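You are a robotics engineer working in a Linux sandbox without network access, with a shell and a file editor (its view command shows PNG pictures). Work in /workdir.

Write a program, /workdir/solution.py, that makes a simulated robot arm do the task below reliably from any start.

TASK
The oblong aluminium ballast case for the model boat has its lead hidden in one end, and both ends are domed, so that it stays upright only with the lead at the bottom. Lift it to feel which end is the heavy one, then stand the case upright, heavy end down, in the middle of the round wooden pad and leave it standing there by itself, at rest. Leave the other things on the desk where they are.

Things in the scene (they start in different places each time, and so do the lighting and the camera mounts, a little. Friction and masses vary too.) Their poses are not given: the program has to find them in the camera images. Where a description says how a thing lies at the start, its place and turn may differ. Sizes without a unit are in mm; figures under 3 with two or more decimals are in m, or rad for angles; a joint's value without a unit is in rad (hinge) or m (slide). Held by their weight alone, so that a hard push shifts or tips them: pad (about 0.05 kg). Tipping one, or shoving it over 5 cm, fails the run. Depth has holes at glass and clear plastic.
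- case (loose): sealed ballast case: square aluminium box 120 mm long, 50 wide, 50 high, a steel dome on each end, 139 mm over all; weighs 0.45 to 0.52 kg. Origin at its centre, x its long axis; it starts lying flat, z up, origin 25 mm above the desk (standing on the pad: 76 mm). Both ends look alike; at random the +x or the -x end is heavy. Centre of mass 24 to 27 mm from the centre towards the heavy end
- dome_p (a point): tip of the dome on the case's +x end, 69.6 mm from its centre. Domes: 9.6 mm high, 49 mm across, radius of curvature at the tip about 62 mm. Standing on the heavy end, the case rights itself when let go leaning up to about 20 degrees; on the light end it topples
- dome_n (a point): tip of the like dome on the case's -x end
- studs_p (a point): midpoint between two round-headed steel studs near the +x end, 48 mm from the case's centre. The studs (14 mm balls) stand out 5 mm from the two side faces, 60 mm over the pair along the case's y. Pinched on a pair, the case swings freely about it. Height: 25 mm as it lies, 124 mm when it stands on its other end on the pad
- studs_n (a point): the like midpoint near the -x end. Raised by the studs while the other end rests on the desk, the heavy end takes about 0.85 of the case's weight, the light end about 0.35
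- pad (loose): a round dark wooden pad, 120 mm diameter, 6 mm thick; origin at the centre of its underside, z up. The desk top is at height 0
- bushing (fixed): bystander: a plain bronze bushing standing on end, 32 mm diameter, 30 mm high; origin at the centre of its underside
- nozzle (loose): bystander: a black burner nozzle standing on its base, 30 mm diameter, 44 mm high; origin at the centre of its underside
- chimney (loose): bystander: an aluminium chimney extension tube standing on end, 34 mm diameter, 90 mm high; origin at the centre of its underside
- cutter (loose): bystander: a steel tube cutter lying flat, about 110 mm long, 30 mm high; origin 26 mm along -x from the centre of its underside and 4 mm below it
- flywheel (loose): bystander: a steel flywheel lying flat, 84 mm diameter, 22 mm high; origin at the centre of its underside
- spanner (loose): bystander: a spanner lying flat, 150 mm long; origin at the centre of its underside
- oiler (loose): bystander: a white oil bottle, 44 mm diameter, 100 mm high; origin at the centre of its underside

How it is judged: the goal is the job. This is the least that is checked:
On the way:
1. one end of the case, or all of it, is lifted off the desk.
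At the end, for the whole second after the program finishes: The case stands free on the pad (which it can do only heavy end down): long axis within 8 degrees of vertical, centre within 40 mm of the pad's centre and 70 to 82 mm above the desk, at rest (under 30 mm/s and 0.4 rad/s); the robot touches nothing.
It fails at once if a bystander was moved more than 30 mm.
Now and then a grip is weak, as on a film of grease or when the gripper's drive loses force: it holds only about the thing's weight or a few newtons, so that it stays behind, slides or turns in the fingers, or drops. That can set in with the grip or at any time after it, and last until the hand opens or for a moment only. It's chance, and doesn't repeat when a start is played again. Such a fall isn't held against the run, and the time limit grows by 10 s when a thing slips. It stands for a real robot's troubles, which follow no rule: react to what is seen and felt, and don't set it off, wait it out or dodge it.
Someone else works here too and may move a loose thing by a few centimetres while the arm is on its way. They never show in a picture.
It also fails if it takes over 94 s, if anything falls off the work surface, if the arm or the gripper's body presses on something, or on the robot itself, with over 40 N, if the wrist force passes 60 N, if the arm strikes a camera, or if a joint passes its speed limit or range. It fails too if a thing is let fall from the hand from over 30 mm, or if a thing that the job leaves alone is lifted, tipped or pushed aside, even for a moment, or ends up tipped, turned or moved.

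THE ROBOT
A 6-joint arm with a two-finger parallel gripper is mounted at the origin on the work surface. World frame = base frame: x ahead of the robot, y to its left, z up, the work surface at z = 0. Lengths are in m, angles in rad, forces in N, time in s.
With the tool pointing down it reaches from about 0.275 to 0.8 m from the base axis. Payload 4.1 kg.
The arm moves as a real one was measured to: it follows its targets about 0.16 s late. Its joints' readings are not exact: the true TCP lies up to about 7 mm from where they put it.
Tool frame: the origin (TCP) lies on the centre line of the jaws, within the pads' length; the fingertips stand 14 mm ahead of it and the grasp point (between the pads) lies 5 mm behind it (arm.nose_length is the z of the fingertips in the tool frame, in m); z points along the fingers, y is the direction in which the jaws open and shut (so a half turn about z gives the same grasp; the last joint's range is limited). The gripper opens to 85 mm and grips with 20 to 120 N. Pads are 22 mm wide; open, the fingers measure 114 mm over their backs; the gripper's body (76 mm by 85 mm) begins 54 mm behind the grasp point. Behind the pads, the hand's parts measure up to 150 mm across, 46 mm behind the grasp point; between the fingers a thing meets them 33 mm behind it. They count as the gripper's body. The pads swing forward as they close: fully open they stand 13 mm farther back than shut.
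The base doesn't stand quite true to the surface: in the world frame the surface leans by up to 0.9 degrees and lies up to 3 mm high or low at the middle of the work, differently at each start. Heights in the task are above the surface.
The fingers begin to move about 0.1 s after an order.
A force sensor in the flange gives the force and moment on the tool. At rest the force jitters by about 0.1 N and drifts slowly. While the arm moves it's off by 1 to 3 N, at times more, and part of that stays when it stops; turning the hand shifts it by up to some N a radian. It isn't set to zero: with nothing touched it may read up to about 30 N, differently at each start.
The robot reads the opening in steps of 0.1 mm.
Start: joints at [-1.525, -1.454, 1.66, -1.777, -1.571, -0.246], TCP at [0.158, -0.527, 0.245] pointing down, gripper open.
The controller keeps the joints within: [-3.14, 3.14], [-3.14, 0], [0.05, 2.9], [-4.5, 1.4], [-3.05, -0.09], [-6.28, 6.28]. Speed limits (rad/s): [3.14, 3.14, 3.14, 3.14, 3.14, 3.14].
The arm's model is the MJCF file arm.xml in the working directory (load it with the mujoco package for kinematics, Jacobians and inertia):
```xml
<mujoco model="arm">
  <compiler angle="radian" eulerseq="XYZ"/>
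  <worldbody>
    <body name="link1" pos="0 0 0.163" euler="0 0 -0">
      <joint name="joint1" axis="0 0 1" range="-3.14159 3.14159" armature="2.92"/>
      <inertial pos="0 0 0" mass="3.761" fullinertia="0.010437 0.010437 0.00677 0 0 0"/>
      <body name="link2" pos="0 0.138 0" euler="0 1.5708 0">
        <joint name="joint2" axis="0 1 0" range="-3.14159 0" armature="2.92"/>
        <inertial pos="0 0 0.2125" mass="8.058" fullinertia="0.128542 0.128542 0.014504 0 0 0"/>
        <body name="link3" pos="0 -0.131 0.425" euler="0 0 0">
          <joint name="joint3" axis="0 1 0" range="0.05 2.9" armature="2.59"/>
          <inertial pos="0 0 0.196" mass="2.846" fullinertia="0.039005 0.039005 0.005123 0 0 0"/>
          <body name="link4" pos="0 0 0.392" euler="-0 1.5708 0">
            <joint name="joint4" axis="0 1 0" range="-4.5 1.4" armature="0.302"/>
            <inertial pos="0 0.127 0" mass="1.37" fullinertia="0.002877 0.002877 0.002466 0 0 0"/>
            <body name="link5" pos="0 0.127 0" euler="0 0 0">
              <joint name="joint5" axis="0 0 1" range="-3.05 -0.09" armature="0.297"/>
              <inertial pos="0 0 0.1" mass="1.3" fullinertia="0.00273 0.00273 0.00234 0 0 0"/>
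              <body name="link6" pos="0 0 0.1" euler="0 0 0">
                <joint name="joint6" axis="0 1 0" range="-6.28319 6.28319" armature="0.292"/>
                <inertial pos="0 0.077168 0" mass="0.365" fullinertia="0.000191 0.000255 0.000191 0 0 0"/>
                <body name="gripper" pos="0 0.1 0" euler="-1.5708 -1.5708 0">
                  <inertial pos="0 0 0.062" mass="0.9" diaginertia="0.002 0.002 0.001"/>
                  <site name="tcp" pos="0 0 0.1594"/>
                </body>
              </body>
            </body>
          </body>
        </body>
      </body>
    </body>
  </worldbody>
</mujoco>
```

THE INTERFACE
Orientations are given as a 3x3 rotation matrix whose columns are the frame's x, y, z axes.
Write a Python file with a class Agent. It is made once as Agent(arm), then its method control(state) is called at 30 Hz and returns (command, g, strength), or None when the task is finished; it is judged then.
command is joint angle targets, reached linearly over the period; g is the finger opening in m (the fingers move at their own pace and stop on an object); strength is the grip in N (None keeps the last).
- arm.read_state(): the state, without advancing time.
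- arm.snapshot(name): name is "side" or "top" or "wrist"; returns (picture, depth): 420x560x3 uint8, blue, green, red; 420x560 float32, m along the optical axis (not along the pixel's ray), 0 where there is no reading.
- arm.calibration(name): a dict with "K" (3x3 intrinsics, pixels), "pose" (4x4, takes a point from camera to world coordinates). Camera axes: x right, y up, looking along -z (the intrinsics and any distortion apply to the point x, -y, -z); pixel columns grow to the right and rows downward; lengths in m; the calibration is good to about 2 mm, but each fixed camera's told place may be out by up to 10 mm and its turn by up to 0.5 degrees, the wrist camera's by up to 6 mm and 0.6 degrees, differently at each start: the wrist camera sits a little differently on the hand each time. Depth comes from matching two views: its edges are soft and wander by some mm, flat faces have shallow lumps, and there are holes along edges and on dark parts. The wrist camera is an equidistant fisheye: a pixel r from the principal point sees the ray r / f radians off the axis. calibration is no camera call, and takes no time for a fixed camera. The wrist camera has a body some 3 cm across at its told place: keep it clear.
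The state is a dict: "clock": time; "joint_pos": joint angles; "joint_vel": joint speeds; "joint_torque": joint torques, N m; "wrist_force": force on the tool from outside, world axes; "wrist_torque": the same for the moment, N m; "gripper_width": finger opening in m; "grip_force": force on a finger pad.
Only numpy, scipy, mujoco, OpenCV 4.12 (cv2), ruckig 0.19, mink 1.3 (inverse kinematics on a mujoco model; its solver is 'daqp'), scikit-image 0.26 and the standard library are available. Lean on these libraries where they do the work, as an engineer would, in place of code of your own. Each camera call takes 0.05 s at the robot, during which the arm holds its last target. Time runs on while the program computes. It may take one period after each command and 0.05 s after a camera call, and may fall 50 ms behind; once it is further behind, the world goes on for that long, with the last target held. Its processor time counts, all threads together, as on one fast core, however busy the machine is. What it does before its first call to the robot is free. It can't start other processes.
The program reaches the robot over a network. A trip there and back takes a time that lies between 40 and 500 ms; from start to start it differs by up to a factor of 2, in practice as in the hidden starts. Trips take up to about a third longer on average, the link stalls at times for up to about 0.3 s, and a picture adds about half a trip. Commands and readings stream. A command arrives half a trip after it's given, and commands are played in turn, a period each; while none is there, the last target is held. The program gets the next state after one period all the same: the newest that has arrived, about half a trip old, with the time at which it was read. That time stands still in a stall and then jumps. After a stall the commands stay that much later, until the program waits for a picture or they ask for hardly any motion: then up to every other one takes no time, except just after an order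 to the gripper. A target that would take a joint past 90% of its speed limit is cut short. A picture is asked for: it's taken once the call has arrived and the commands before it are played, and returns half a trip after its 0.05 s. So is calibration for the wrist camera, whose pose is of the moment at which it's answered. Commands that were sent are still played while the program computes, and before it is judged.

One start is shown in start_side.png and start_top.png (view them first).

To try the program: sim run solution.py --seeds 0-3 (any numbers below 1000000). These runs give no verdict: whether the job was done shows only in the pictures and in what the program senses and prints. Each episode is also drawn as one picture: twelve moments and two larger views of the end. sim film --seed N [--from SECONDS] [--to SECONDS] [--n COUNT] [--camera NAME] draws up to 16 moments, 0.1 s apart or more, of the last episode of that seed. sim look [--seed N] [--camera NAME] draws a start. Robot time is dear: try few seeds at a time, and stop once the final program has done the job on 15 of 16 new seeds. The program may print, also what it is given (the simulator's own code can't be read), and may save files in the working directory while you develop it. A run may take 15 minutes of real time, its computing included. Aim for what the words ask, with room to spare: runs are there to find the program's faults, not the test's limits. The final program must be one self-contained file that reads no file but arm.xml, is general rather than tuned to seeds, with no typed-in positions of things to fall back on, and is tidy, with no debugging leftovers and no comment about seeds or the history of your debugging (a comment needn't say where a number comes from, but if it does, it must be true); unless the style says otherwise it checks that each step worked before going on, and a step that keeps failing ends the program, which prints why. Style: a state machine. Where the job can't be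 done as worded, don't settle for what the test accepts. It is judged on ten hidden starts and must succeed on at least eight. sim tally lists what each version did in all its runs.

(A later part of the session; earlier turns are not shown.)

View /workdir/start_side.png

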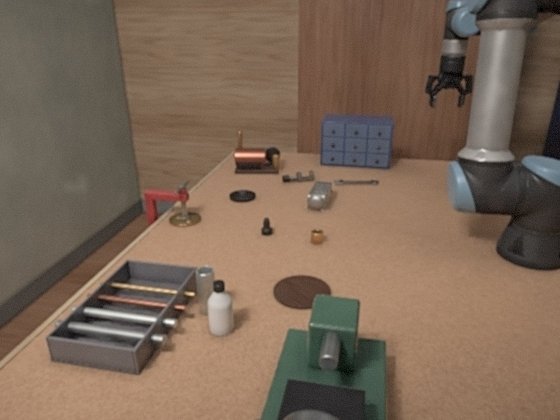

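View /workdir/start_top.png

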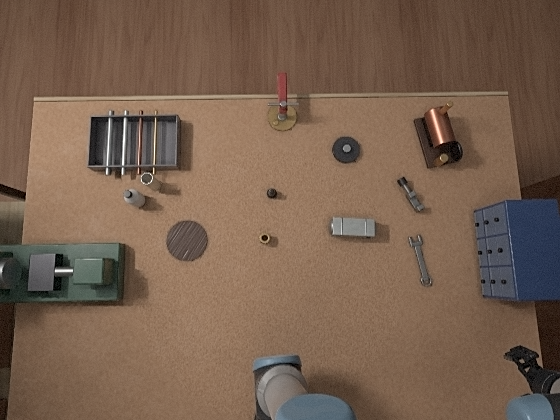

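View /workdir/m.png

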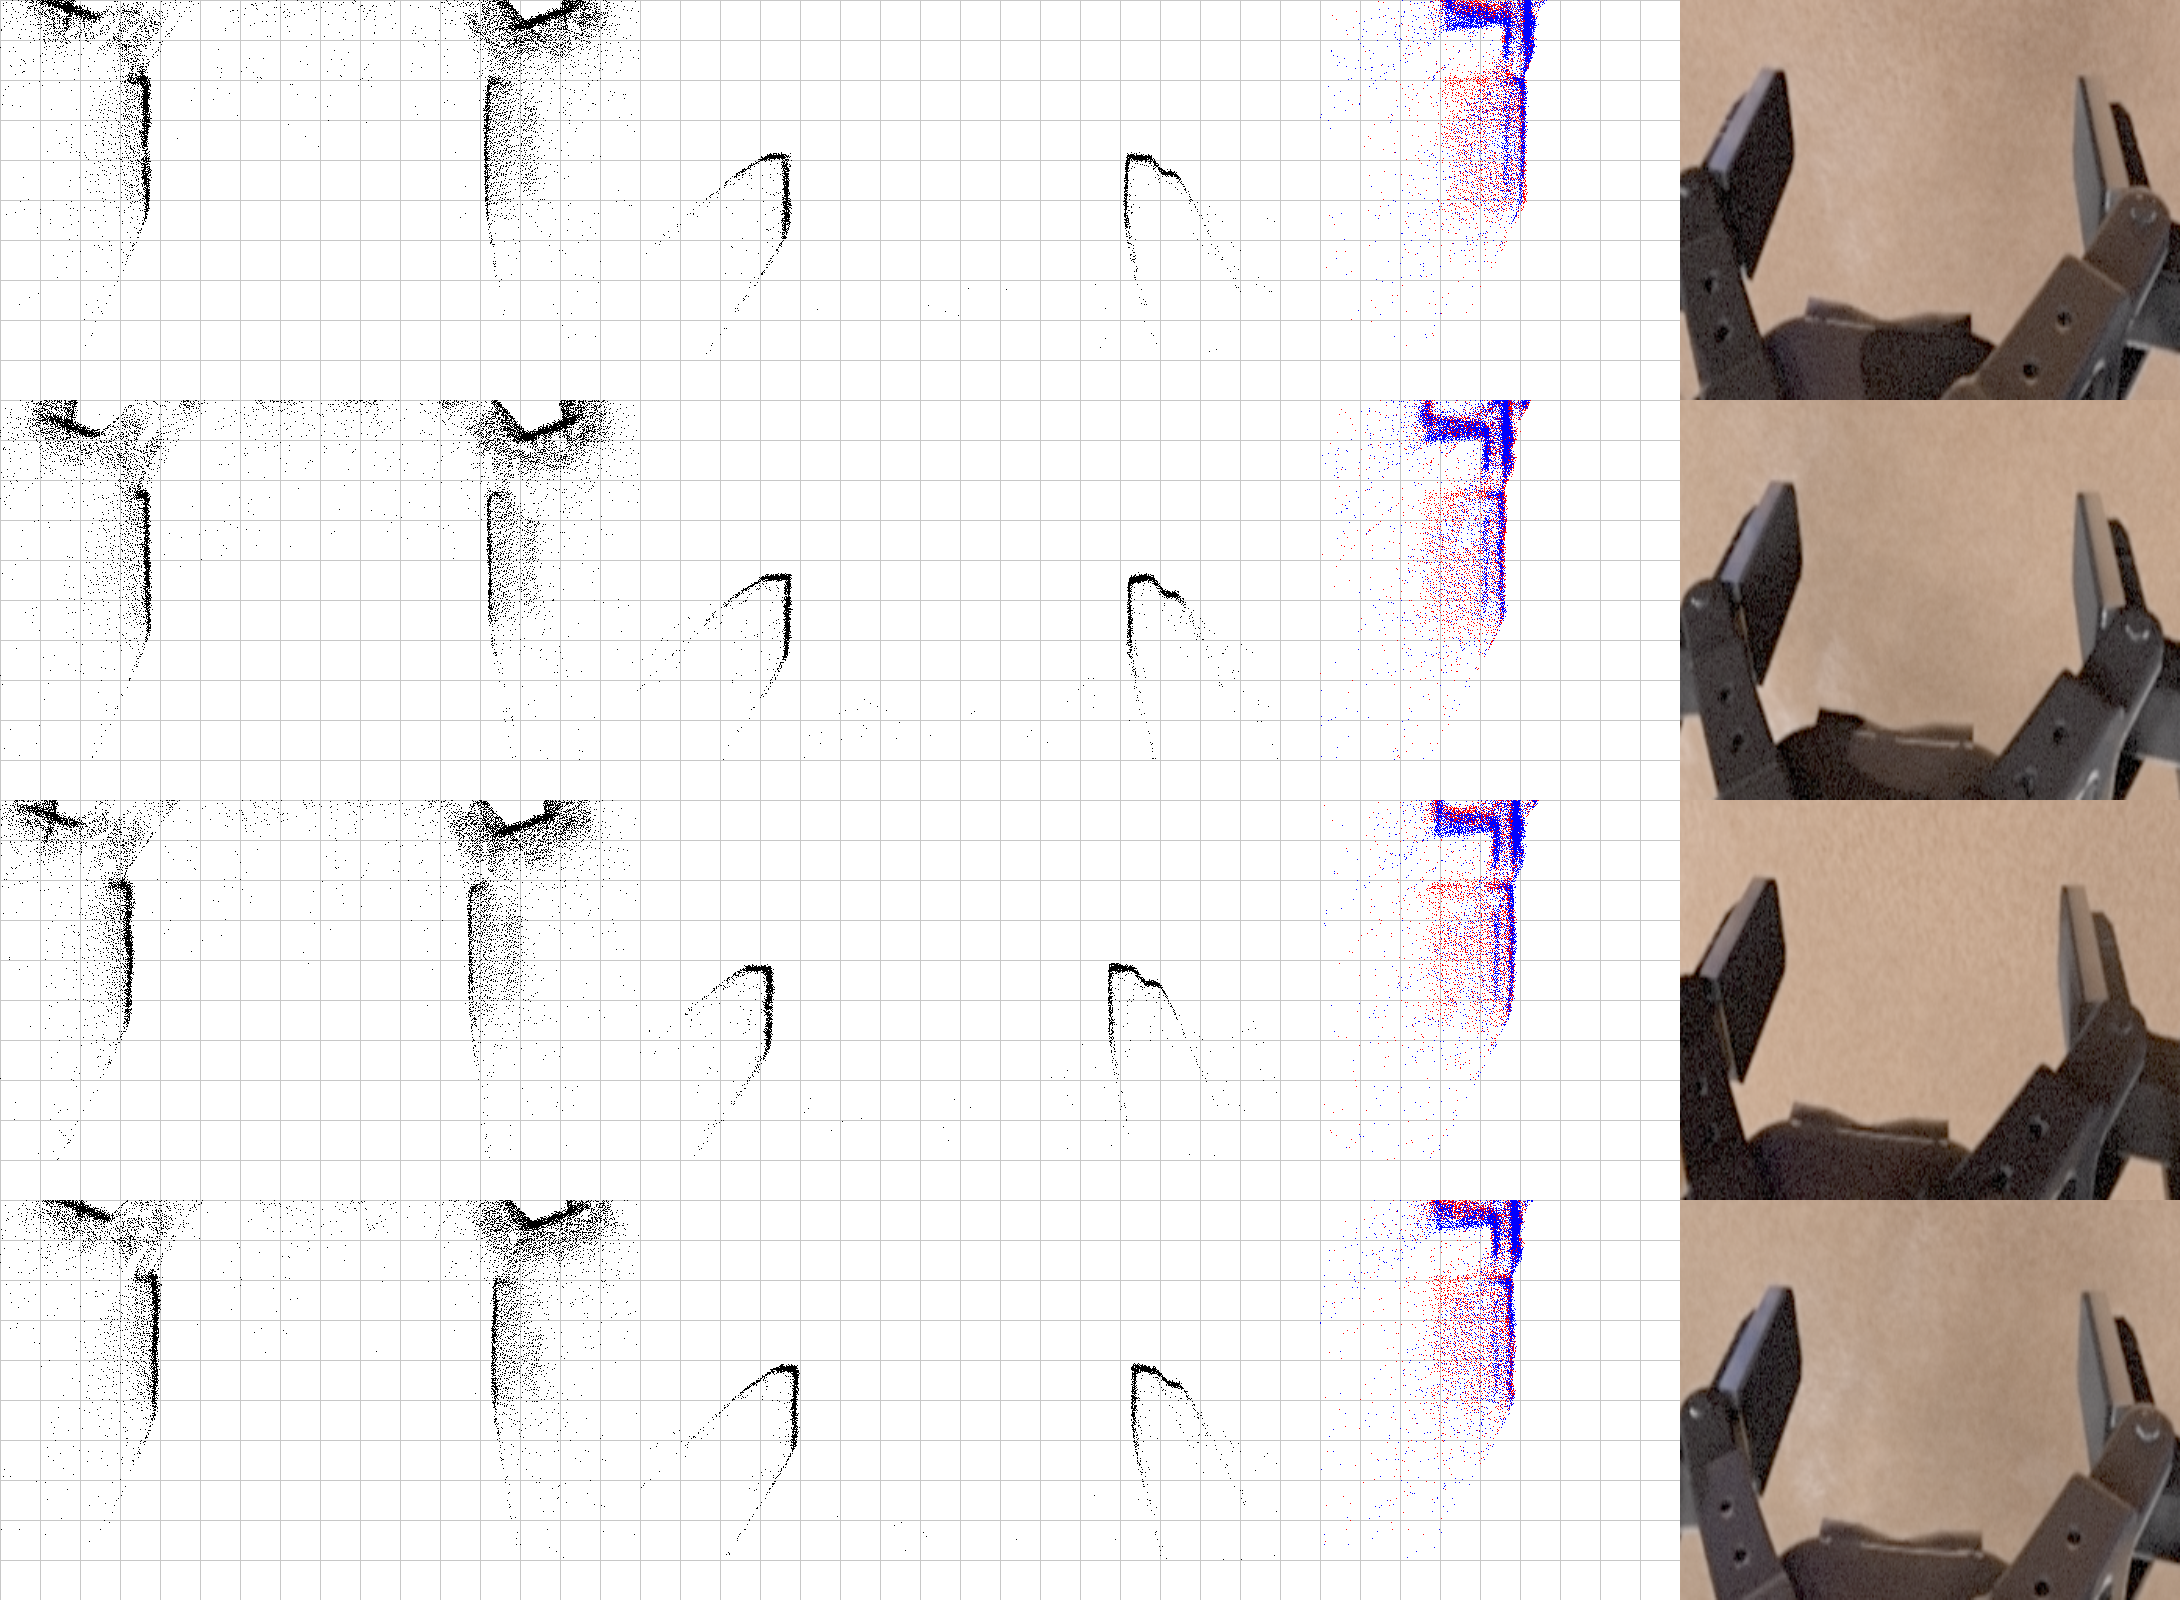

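```bash
cd /workdir; cat > dev/base.py <<'E'
import cv2, mink, mujoco, ruckig
import numpy as np
from scipy.optimize import least_squares
from scipy.spatial.transform import Rotation
DT=1/30
def frame(pos, rot):
    T=np.eye(4);T[:3,:3]=rot;T[:3,3]=pos;return T
def down(pos,yaw):
    c,s=np.cos(yaw),np.sin(yaw)
    return frame(pos,[[c,s,0],[s,-c,0],[0,0,-1]])
class Kin:
    def __init__(s):
        s.m=mujoco.MjModel.from_xml_path('arm.xml');s.c=mink.Configuration(s.m)
        s.t=mink.FrameTask('tcp','site',1.0,0.3)
    def fk(s,q):
        s.c.update(q);return s.c.get_transform_frame_to_world('tcp','site').as_matrix()
    def ik(s,T,q):
        s.c.update(q);s.t.set_target(mink.SE3.from_matrix(T))
        for _ in range(30):
            if np.abs(s.t.compute_error(s.c)).max()<1e-5:break
            s.c.integrate_inplace(mink.solve_ik(s.c,[s.t],1.0,'daqp',1e-6),1.0)
        return s.c.q.copy()
def profile(L,v,a):
    i=ruckig.InputParameter(1);i.target_position=[L];i.max_velocity=[v];i.max_acceleration=[a];i.max_jerk=[5*a]
    t=ruckig.Trajectory(1);ruckig.Ruckig(1).calculate(i,t)
    n=int(np.ceil(t.duration/DT))
    return [t.at_time(t.duration*(k+1)/n)[0][0]/L for k in range(n)]
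def cloud(dep,K,T,fish=False):
    v,u=np.mgrid[:420,:560]
    x=(u-K[0,2])/K[0,0];y=(v-K[1,2])/K[1,1]
    if fish:
        r=np.hypot(x,y)+1e-9;s=np.tan(np.minimum(r,1.5))/r;x=x*s;y=y*s
    return np.stack([x*dep,-y*dep,-dep],-1)@T[:3,:3].T+T[:3,3]
def fingers(P,dep):
    p=P[(dep>0)&(dep<0.2)]
    p=p[(p[:,2]>-0.03)&(p[:,2]<-0.01)&(abs(p[:,0])<0.02)&(abs(p[:,1])<0.06)]
    def mode(v):
        h,e=np.histogram(v,np.arange(v.min()-.002,v.max()+.002,.0002));h=cv2.GaussianBlur(h.astype('f4')[None],(0,0),2.5)[0]
        return e[h.argmax()]+.0001
    return np.array([mode(p[:,0])-.011,(mode(p[p[:,1]>0,1])+mode(p[p[:,1]<0,1]))/2,0])
def find(P,dep,near=None):
    ok=(dep>0.13)&(abs(P[...,2])<.03)&(P[...,0]>.2)&(P[...,0]<.8)&(abs(P[...,1])<.5)
    p=P[ok][::20];A=np.c_[p[:,:2],np.ones(len(p))];k=np.ones(len(p),bool)
    for t in (.01,.005,.003,.003):
        c=np.linalg.lstsq(A[k],p[k,2],rcond=None)[0];k=abs(A@c-p[:,2])<t
    H=P[...,2]-P[...,:2]@c[:2]-c[2]
    n,L=cv2.connectedComponents(((dep>0)&(H>.042)&(H<.06)).astype('u1'))
    for i in range(1,n):
        p=P[L==i]
        if len(p)<200:continue
        (x,y),(a,b),t=cv2.minAreaRect(p[:,:2].astype('f4'))
        if a<b:a,b,t=b,a,t+90
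        if .1<a<.14 and .04<b<.07:
            print('case',np.round([x,y,a,b,t,np.median(H[L==i])],4),c.round(4))
            return np.array([x,y,c@[x,y,1]]),np.radians(t)
E
cat dev/base.py - > dev/exp1.py <<'E'
import pickle,time
class Agent:
    def __init__(s,arm):
        s.arm=arm;s.k=Kin();s.g=None;s.log=[];s.pics=[];s.tag='';s.w=.085;s.f=40
    def control(s,st):
        s.st=st
        if s.g is None: s.q=st['joint_pos'].copy();s.T=s.k.fk(s.q);s.g=s.run()
        try: next(s.g)
        except StopIteration:
            pickle.dump((s.log,s.pics),open(f'data/e{time.time():.3f}.pkl','wb'));return None
        s.log.append((s.tag,st,s.q.copy()))
        return s.q,s.w,s.f
    def move(s,T,v=.3,a=.6):
        A=s.T;rv=Rotation.from_matrix(T[:3,:3]@A[:3,:3].T).as_rotvec()
        L=max(np.linalg.norm(T[:3,3]-A[:3,3]),.25*np.linalg.norm(rv),1e-4)
        for u in profile(L,v,a):
            s.T=frame(A[:3,3]+u*(T[:3,3]-A[:3,3]),Rotation.from_rotvec(u*rv).as_matrix()@A[:3,:3]);s.q=s.k.ik(s.T,s.q);yield
    def wait(s,t):
        for _ in range(int(t*30)):yield
    def snap(s,n='wrist'):
        im,dep=s.arm.snapshot(n);c=s.arm.calibration(n);s.pics.append((s.tag,n,im,dep,c,s.T.copy()));return dep,c
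    def look(s):
        yield from s.wait(.5)
        dep,c=s.snap()
        off=fingers(cloud(dep,c['K'],s.mount,True),dep);print('off',off.round(4))
        M=s.mount.copy();M[:3,3]-=off
        return find(cloud(dep,c['K'],s.T@M,True),dep)
    def run(s):
        s.mount=np.linalg.inv(s.T)@s.arm.calibration('wrist')['pose']
        dep,c=s.snap('top');p,yaw=find(cloud(dep,c['K'],c['pose']),dep)
        yaw=(yaw+np.pi/2)%np.pi-np.pi/2
        yield from s.move(down(p+[0,0,.23],yaw),.4,.8)
        p,y=yield from s.look();yaw+=(y-yaw+np.pi/2)%np.pi-np.pi/2
        ax=np.array([np.cos(yaw),np.sin(yaw),0]);Z=np.array([0,0,1.])
        yield from s.move(down(p+.08*Z-.02*ax,yaw))
        p,y=yield from s.look();yaw+=(y-yaw+np.pi/2)%np.pi-np.pi/2
        ax=np.array([np.cos(yaw),np.sin(yaw),0])
        yield from s.move(down(p+.08*Z,yaw))
        yield from s.move(down(p+.022*Z,yaw),.08)
        s.tag='close';s.w=0.03;yield from s.wait(1.5)
        s.tag='lift';yield from s.move(down(p+.032*Z,yaw),.02,.1)
        s.tag='hold';yield from s.wait(1.5)
        s.tag='lower';yield from s.move(down(p+.0225*Z,yaw),.02,.1)
        s.tag='rest';yield from s.wait(1.2)
        s.tag='open';s.w=.08;yield from s.wait(1.2)
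        mz=np.array([np.mean([l[1]['wrist_torque'] for l in s.log if l[0]==t][-10:],0) for t in('close','hold')])
        tq=(mz[1]-mz[0])@np.cross(Z,ax);print('torque',tq)
        h=ax*np.sign(tq)
        s.tag='shift';yield from s.move(down(p+.022*Z-.048*h,yaw),.08)
        s.tag='close2';s.w=0.03;s.f=30;yield from s.wait(1.5)
        s.snap()
        s.tag='raise'
        th=np.linspace(np.pi/2,0,200)
        sup=np.maximum(.025*np.sin(th),np.hypot(.0096*np.cos(th),.0245*np.sin(th)))+.108*np.cos(th)
        x=np.r_[0,np.cumsum((sup[1:]+sup[:-1])/2*(th[0]-th[1]))]
        z=sup-.003+.004*(1-th/th[0])
        for u in profile(1,.3,.4):
            s.T=down(p-.048*h+h*np.interp(u,np.linspace(0,1,200),x)+Z*np.interp(u,np.linspace(0,1,200),z),yaw);s.q=s.k.ik(s.T,s.q);yield
        top=s.T[:3,3].copy()
        s.tag='up';yield from s.move(down(top+.02*Z,yaw),.04,.1)
        s.tag='hang';yield from s.wait(3)
        s.snap()
        s.tag='place';yield from s.move(down(top+.003*Z,yaw),.04,.1)
        s.tag='creep';yield from s.wait(1);f0=s.st['wrist_force'][2]
        for i in range(150):
            s.T[2,3]-=.003/30;s.q=s.k.ik(s.T,s.q);yield
            if s.st['wrist_force'][2]-f0>4:break
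        print('contact',s.T[2,3]-p[2])
        s.tag='stop';yield from s.wait(1.2)
        s.tag='release';s.w=.085;yield from s.wait(1.2)
        s.tag='away';yield from s.move(down(top+.07*Z,yaw),.1)
        yield from s.move(down(top+.07*Z-.04*ax,yaw),.1)
        yield from s.wait(.5)
        for i in range(8): s.snap();yield
        s.snap('top');s.snap('side')
E
sim run dev/exp1.py --seeds 0-2
```

```text
seed 0: ran (39.63 s)
  peaks (forces smoothed over 0.04 s; joint_speed as a share of its limit): {'wrist_N': 12.78, 'joint_speed': 0.29}
  printed:
    case [ 0.4843 -0.2207  0.1268  0.0523 38.6858  0.0491] [-0.0013  0.01    0.0082]
    off [-0.0034  0.0011  0.    ]
    case [ 0.4759 -0.225   0.1295  0.0492 35.458   0.0493] [-0.008   0.011   0.0137]
    off [-0.0035  0.0011  0.    ]
    case [ 0.4773 -0.2254  0.1315  0.0521 34.8529  0.0495] [-0.008   0.0111  0.0123]
    torque 0.08564562441324343
    contact 0.10889999999999998
seed 1: ran (39.78 s)
  peaks (forces smoothed over 0.04 s; joint_speed as a share of its limit): {'wrist_N': 12.6, 'joint_speed': 0.34}
  printed:
    case [4.701000e-01 7.120000e-02 1.248000e-01 4.990000e-02 1.034831e+02
     4.940000e-02] [-0.0136  0.0071  0.0057]
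    off [-0.0032 -0.0051  0.    ]
    case [4.782000e-01 5.420000e-02 1.303000e-01 5.190000e-02 1.024303e+02
     4.980000e-02] [-0.0104  0.0004  0.0086]
    off [-0.003 -0.005  0.   ]
    case [4.788000e-01 5.480000e-02 1.336000e-01 5.260000e-02 1.018163e+02
     4.980000e-02] [-0.0104  0.0005  0.0086]
    torque 0.019259310730338715
    contact 0.10929999999999966
seed 2: ran (37.28 s)
  peaks (forces smoothed over 0.04 s; joint_speed as a share of its limit): {'wrist_N': 8.84, 'joint_speed': 0.24}
  printed:
    case [ 0.596  -0.2287  0.128   0.0443 12.7092  0.0492] [0.0068 0.0119 0.0015]
    off [-0.0057 -0.0002  0.    ]
    case [ 0.5888 -0.2356  0.1315  0.0504 14.3764  0.0498] [ 0.0032  0.0027 -0.0039]
    off [-0.0057 -0.0003  0.    ]
    case [ 0.588  -0.2344  0.1353  0.0528 13.8091  0.05  ] [ 0.0029  0.0027 -0.0036]
    torque 0.01960392290637593
    contact 0.11599999999999984
seed 0 drawn, picture: /workdir/pics/film_7_0.png
seed 1 drawn, picture: /workdir/pics/film_7_1.png
seed 2 drawn, picture: /workdir/pics/film_7_2.png
3 run
```

```bash
cd /workdir; python -c "import matplotlib" ; cat > dev/plot.py <<'E'
import numpy as np,cv2
def plot(series,t,tags,W=1800,H=170):
    out=[]
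    for name,Y in series:
        I=np.full((H,W,3),255,'u1');Y=np.array(Y).reshape(len(t),-1);lo,hi=Y.min(),Y.max()+1e-9
        X=((t-t[0])/(t[-1]-t[0])*(W-1)).astype(int)
        for i in range(1,len(t)):
            if tags[i]!=tags[i-1]:cv2.line(I,(X[i],0),(X[i],H),(200,200,200));cv2.putText(I,tags[i],(X[i],H-4),0,.4,(0,0,0))
        if lo<0<hi: y=int(H-1-(0-lo)/(hi-lo)*(H-1));cv2.line(I,(0,y),(W,y),(200,200,200))
        for j in range(Y.shape[1]):
            cv2.polylines(I,[np.c_[X,H-1-(Y[:,j]-lo)/(hi-lo)*(H-1)].astype('i4')],False,[(0,0,220),(0,160,0),(220,0,0)][j])
        cv2.putText(I,f'{name} {lo:.3f}..{hi:.3f}',(0,12),0,.5,(0,0,0));I[-1]=0;out.append(I)
    return np.vstack(out)
E
cat > dev/p1.py <<'E'
import sys;sys.path.insert(0,'dev')
from plot import *;from base import *
import pickle,glob
k=Kin();out=[]
for f in sorted(glob.glob('data/e*')):
    log,pics=pickle.load(open(f,'rb'));log=[l for l in log if l[0]]
    t=np.array([l[1]['clock'] for l in log]);tags=[l[0] for l in log]
    R=k.fk(log[0][2])[:3,:3]*[1,-1,-1]
    F=np.array([l[1]['wrist_force'] for l in log])@R;M=np.array([l[1]['wrist_torque'] for l in log])@R
    out.append(plot([('F',F-F[:10].mean(0)),('M',M-M[:10].mean(0)),('w',[[l[1]['gripper_width'],l[1]['grip_force']/1000] for l in log])],t,tags,H=200))
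    for g in ('close','hold','rest','open','close2','hang','stop','release'):
        i=[j for j,x in enumerate(tags) if x==g][-10:];print(g,(F[i].mean(0)-F[:10].mean(0)).round(2),(M[i].mean(0)-M[:10].mean(0)).round(3),M[i].std(0).round(3),log[i[-1]][1]['gripper_width'],log[i[-1]][1]['grip_force'])
cv2.imwrite('m.png',np.vstack(out))
E
python dev/p1.py
```

View /workdir/m.png

View /workdir/pics/film_7_1.png

```text
close [-0.43 -0.08  2.62] [ 0.078  0.079 -0.016] [0.005 0.006 0.008] 0.049608 43.89197766780853
hold [-0.5  -0.09 -4.63] [ 0.018  0.099 -0.005] [0.006 0.007 0.008] 0.049608 43.215122893452644
rest [-1.47  0.23 -1.05] [0.206 0.195 0.024] [0.006 0.006 0.009] 0.049608 43.337361216545105
open [-0.61 -0.41  0.54] [ 0.008 -0.007 -0.006] [0.008 0.007 0.007] 0.07997599999999999 0.0
close2 [-2.34  2.3   8.  ] [ 0.383  0.415 -0.004] [0.005 0.005 0.006] 0.057407999999999994 30.362393260002136
hang [-0.27 -0.58 -4.35] [0.015 0.137 0.001] [0.005 0.007 0.006] 0.057199999999999994 32.911500334739685
stop [-4.49  0.89  4.38] [0.481 1.188 0.057] [0.006 0.006 0.005] 0.057199999999999994 33.31880271434784
release [-0.5  -0.5   0.89] [ 0.004 -0.002 -0.009] [0.006 0.007 0.005] 0.08496799999999999 0.0
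close [ 0.15 -0.19  4.4 ] [ 0.077  0.053 -0.014] [0.006 0.007 0.004] 0.049608 42.828969955444336
hold [-0.39 -0.35 -4.92] [-0.006  0.138  0.002] [0.005 0.007 0.007] 0.049504 42.233245968818665
rest [-1.17  1.26 -1.3 ] [0.331 0.188 0.041] [0.004 0.006 0.007] 0.049608 42.47036084532738
open [-0.08  0.15 -0.3 ] [0.003 0.013 0.004] [0.007 0.008 0.007] 0.07997599999999999 0.0
close2 [-0.52  4.12 10.94] [1.258 0.155 0.057] [0.005 0.005 0.008] 0.057303999999999994 29.56191211938858
hang [ 0.4  -0.09 -5.14] [-0.     0.126 -0.002] [0.009 0.006 0.01 ] 0.057095999999999994 32.969112396240234
stop [-4.06  2.45 10.27] [1.12  1.311 0.095] [0.007 0.009 0.006] 0.057095999999999994 33.77594232559204
release [ 0.28 -0.21  0.93] [ 0.006 -0.007 -0.003] [0.004 0.009 0.008] 0.08496799999999999 0.0
close [-0.01 -1.92  6.92] [-0.711  0.104 -0.017] [0.007 0.003 0.008] 0.049608 41.89940929412842
hold [-0.34 -0.39 -4.83] [-0.022  0.123 -0.013] [0.006 0.009 0.008] 0.049608 42.11011290550232
rest [-0.25 -1.56 -1.05] [-0.42   0.161 -0.055] [0.007 0.004 0.004] 0.049608 42.460999488830566
open [ 0.48 -0.63 -0.12] [-0.007 -0.002 -0.014] [0.007 0.007 0.005] 0.07997599999999999 0.0
close2 [ 0.17 -5.32 10.5 ] [-1.359  0.032 -0.124] [0.006 0.007 0.007] 0.057407999999999994 29.586737751960754
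hang [-0.15 -0.33 -4.88] [-0.023  0.14  -0.011] [0.005 0.007 0.007] 0.057095999999999994 32.980717420578
stop [-3.24 -2.91  5.64] [-0.766  0.926 -0.081] [0.006 0.008 0.007] 0.057095999999999994 33.49238097667694
release [-0.22 -1.    0.27] [-0.01   0.001 -0.023] [0.006 0.007 0.006] 0.08496799999999999 0.0
Traceback (most recent call last):
  File "<string>", line 1, in <module>
    import matplotlib
ModuleNotFoundError: No module named 'matplotlib'
```

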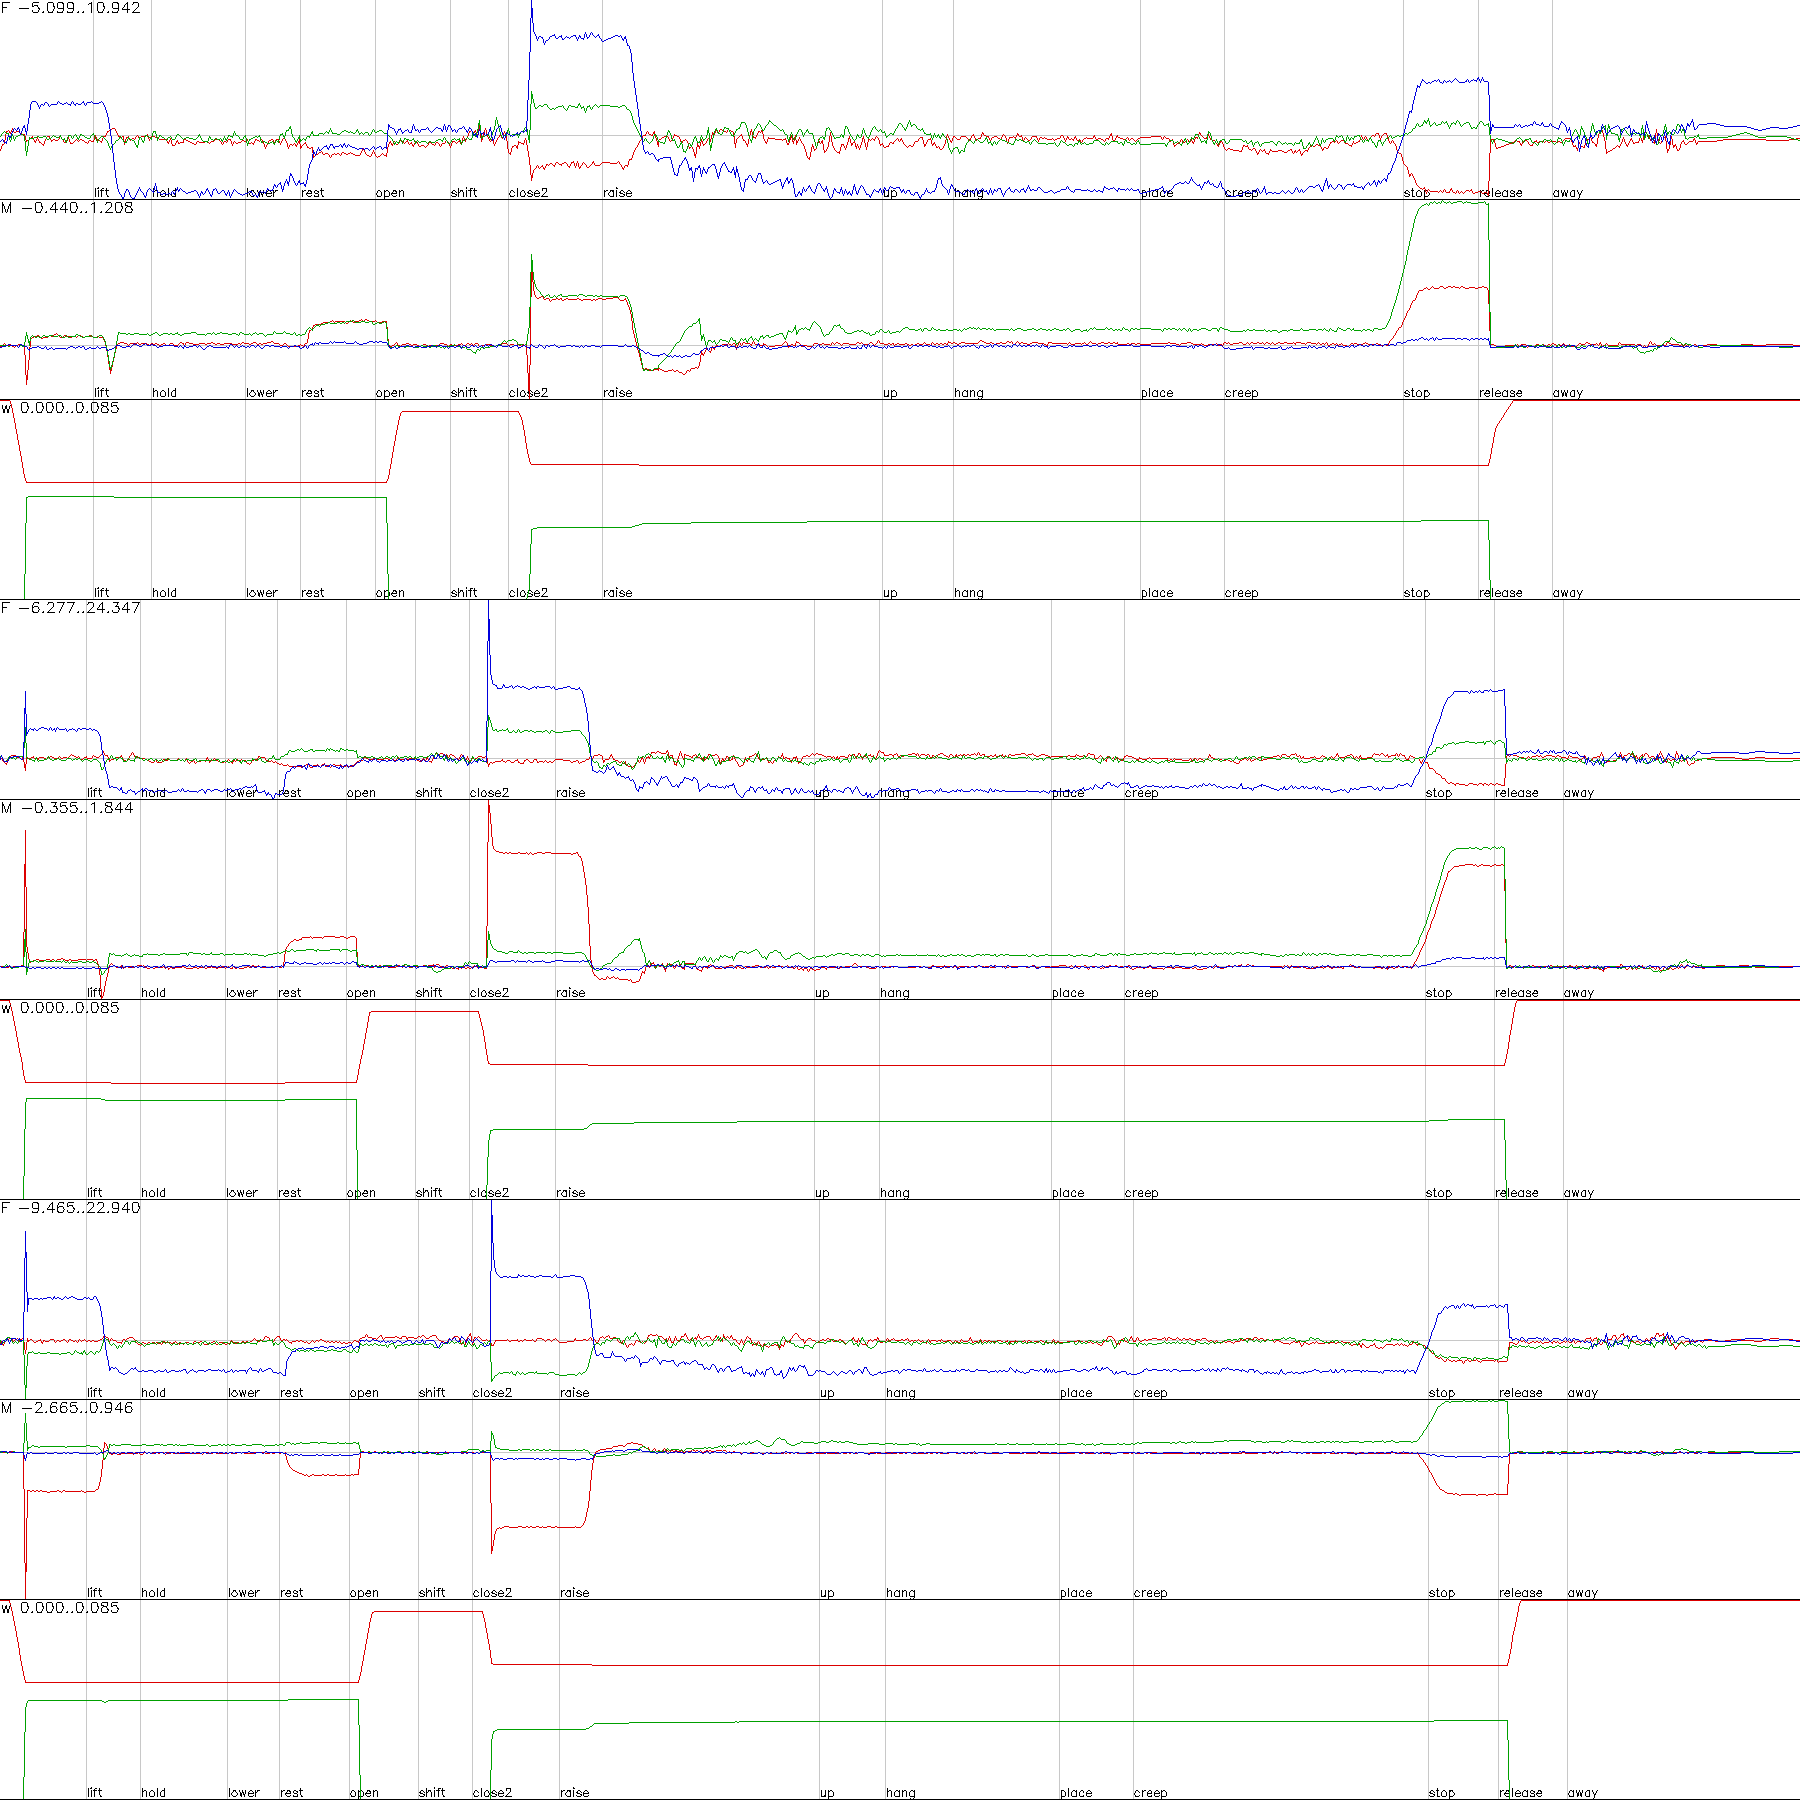

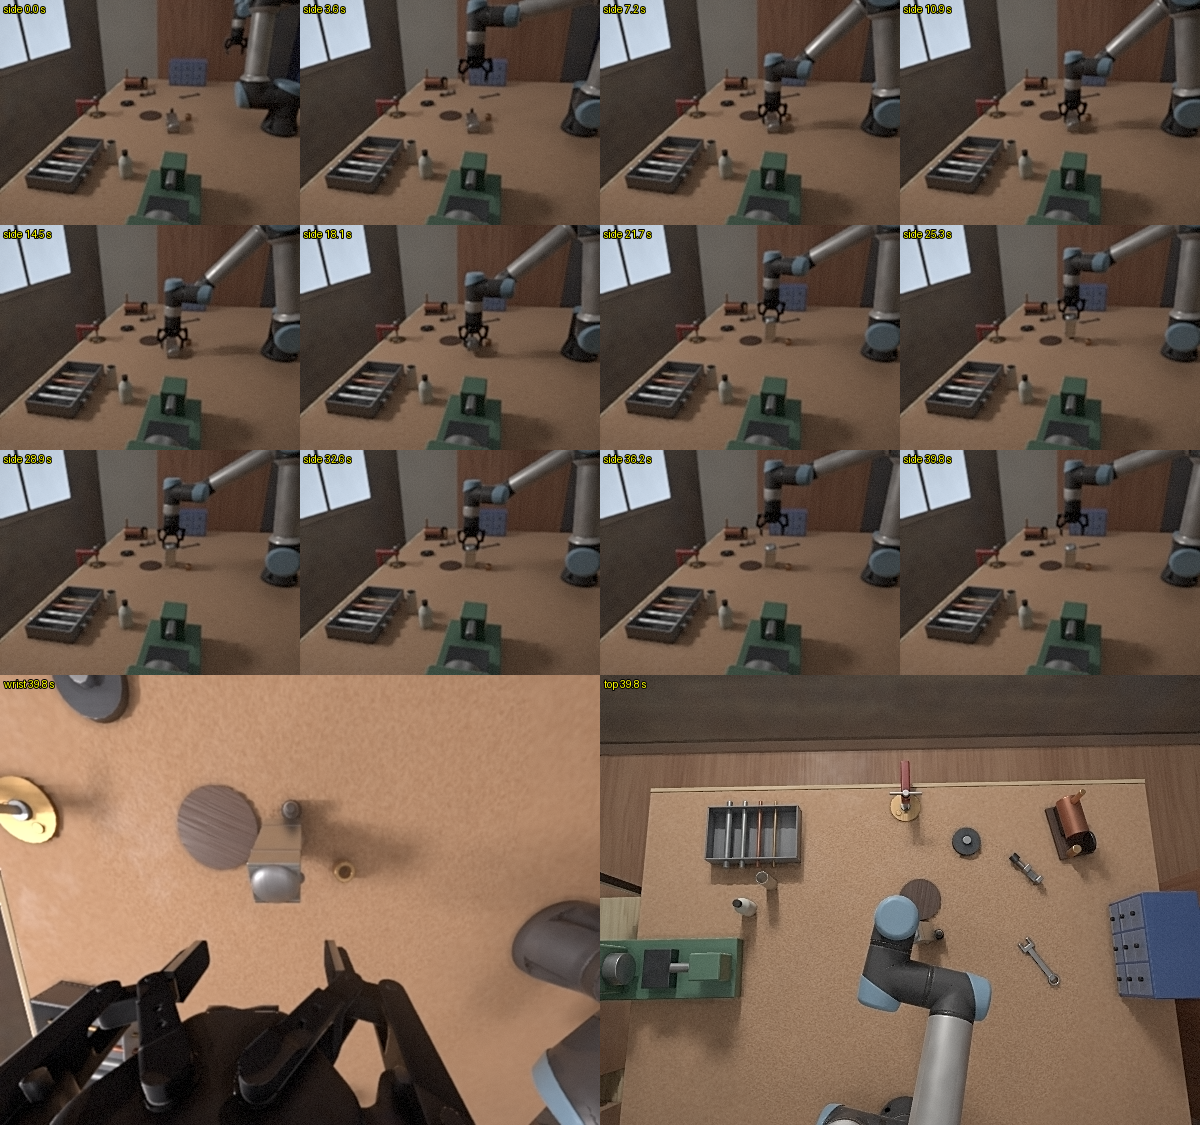

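```bash
cd /workdir; cat > dev/p2.py <<'E'
import sys;sys.path.insert(0,'dev')
from base import *
import pickle,glob
k=Kin();out=[]
for f in sorted(glob.glob('data/e*')):
    log,pics=pickle.load(open(f,'rb'))
    r=[pics[i][2] for i in (2,3,4)]
    tag,n,im,dep,c,T=pics[4]
    P=cloud(dep,c['K'],np.linalg.inv(T)@c['pose'],True)
    p=P[(dep>0)&(abs(P[...,1])<.02)&(abs(P[...,0])<.1)&(P[...,2]<.14)&(P[...,2]>-.06)]
    I=np.full((420,420,3),255,'u1');I[::20]=200;I[:,::20]=200
    for q in p:I[int(120+q[2]*2000),int(200+q[0]*2000)]=0
    out.append(np.hstack(r+[I]))
cv2.imwrite('m.png',np.vstack(out))
E
python dev/p2.py; sim film --seed 1 --from 30 --to 36 --n 16 --camera wrist
```

View /workdir/m.png

```text
picture: /workdir/pics/part_0_1.png
```

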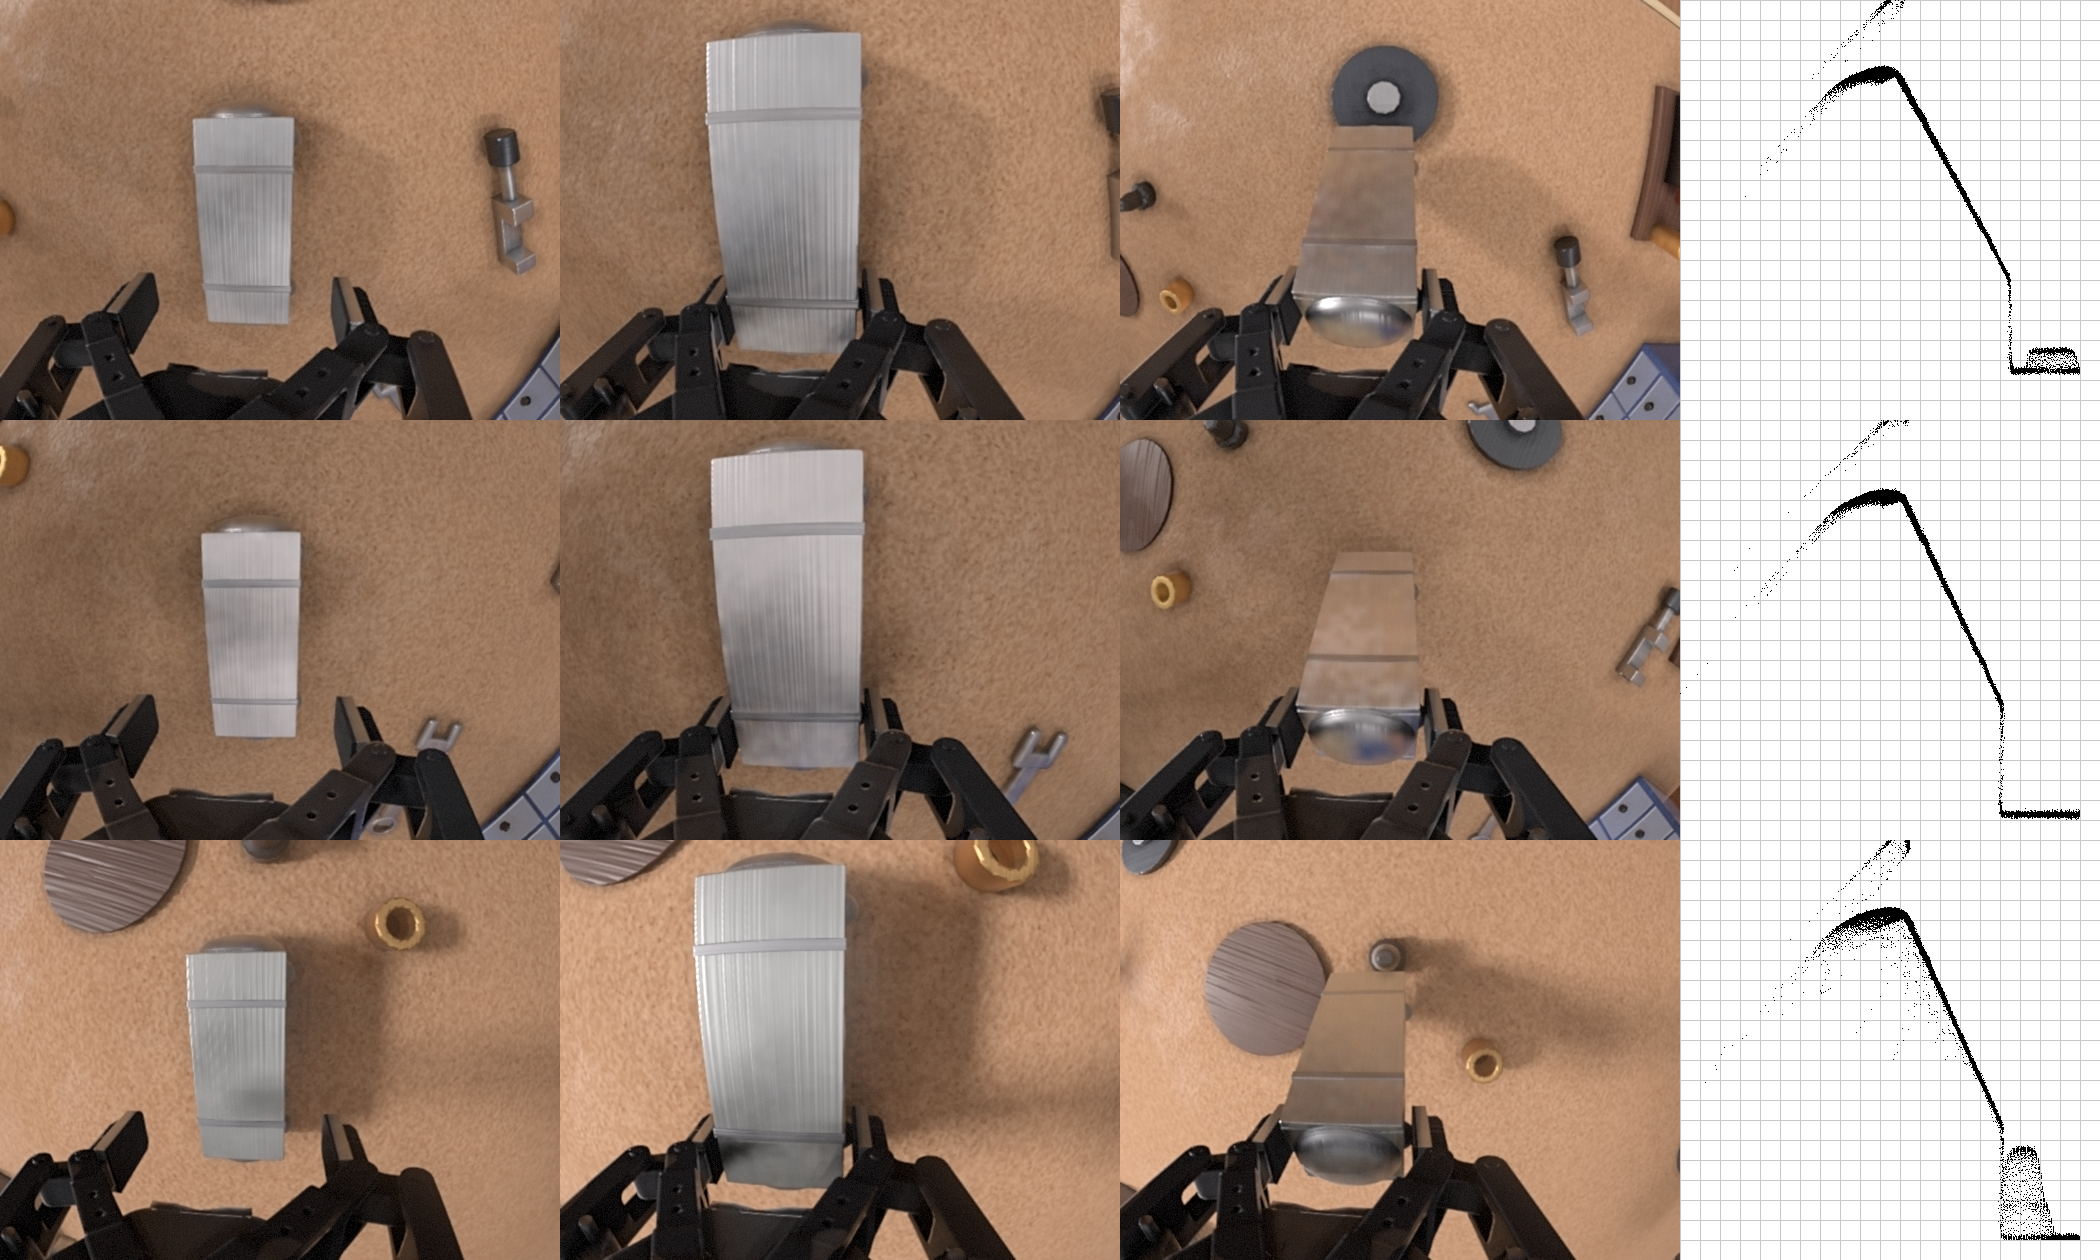

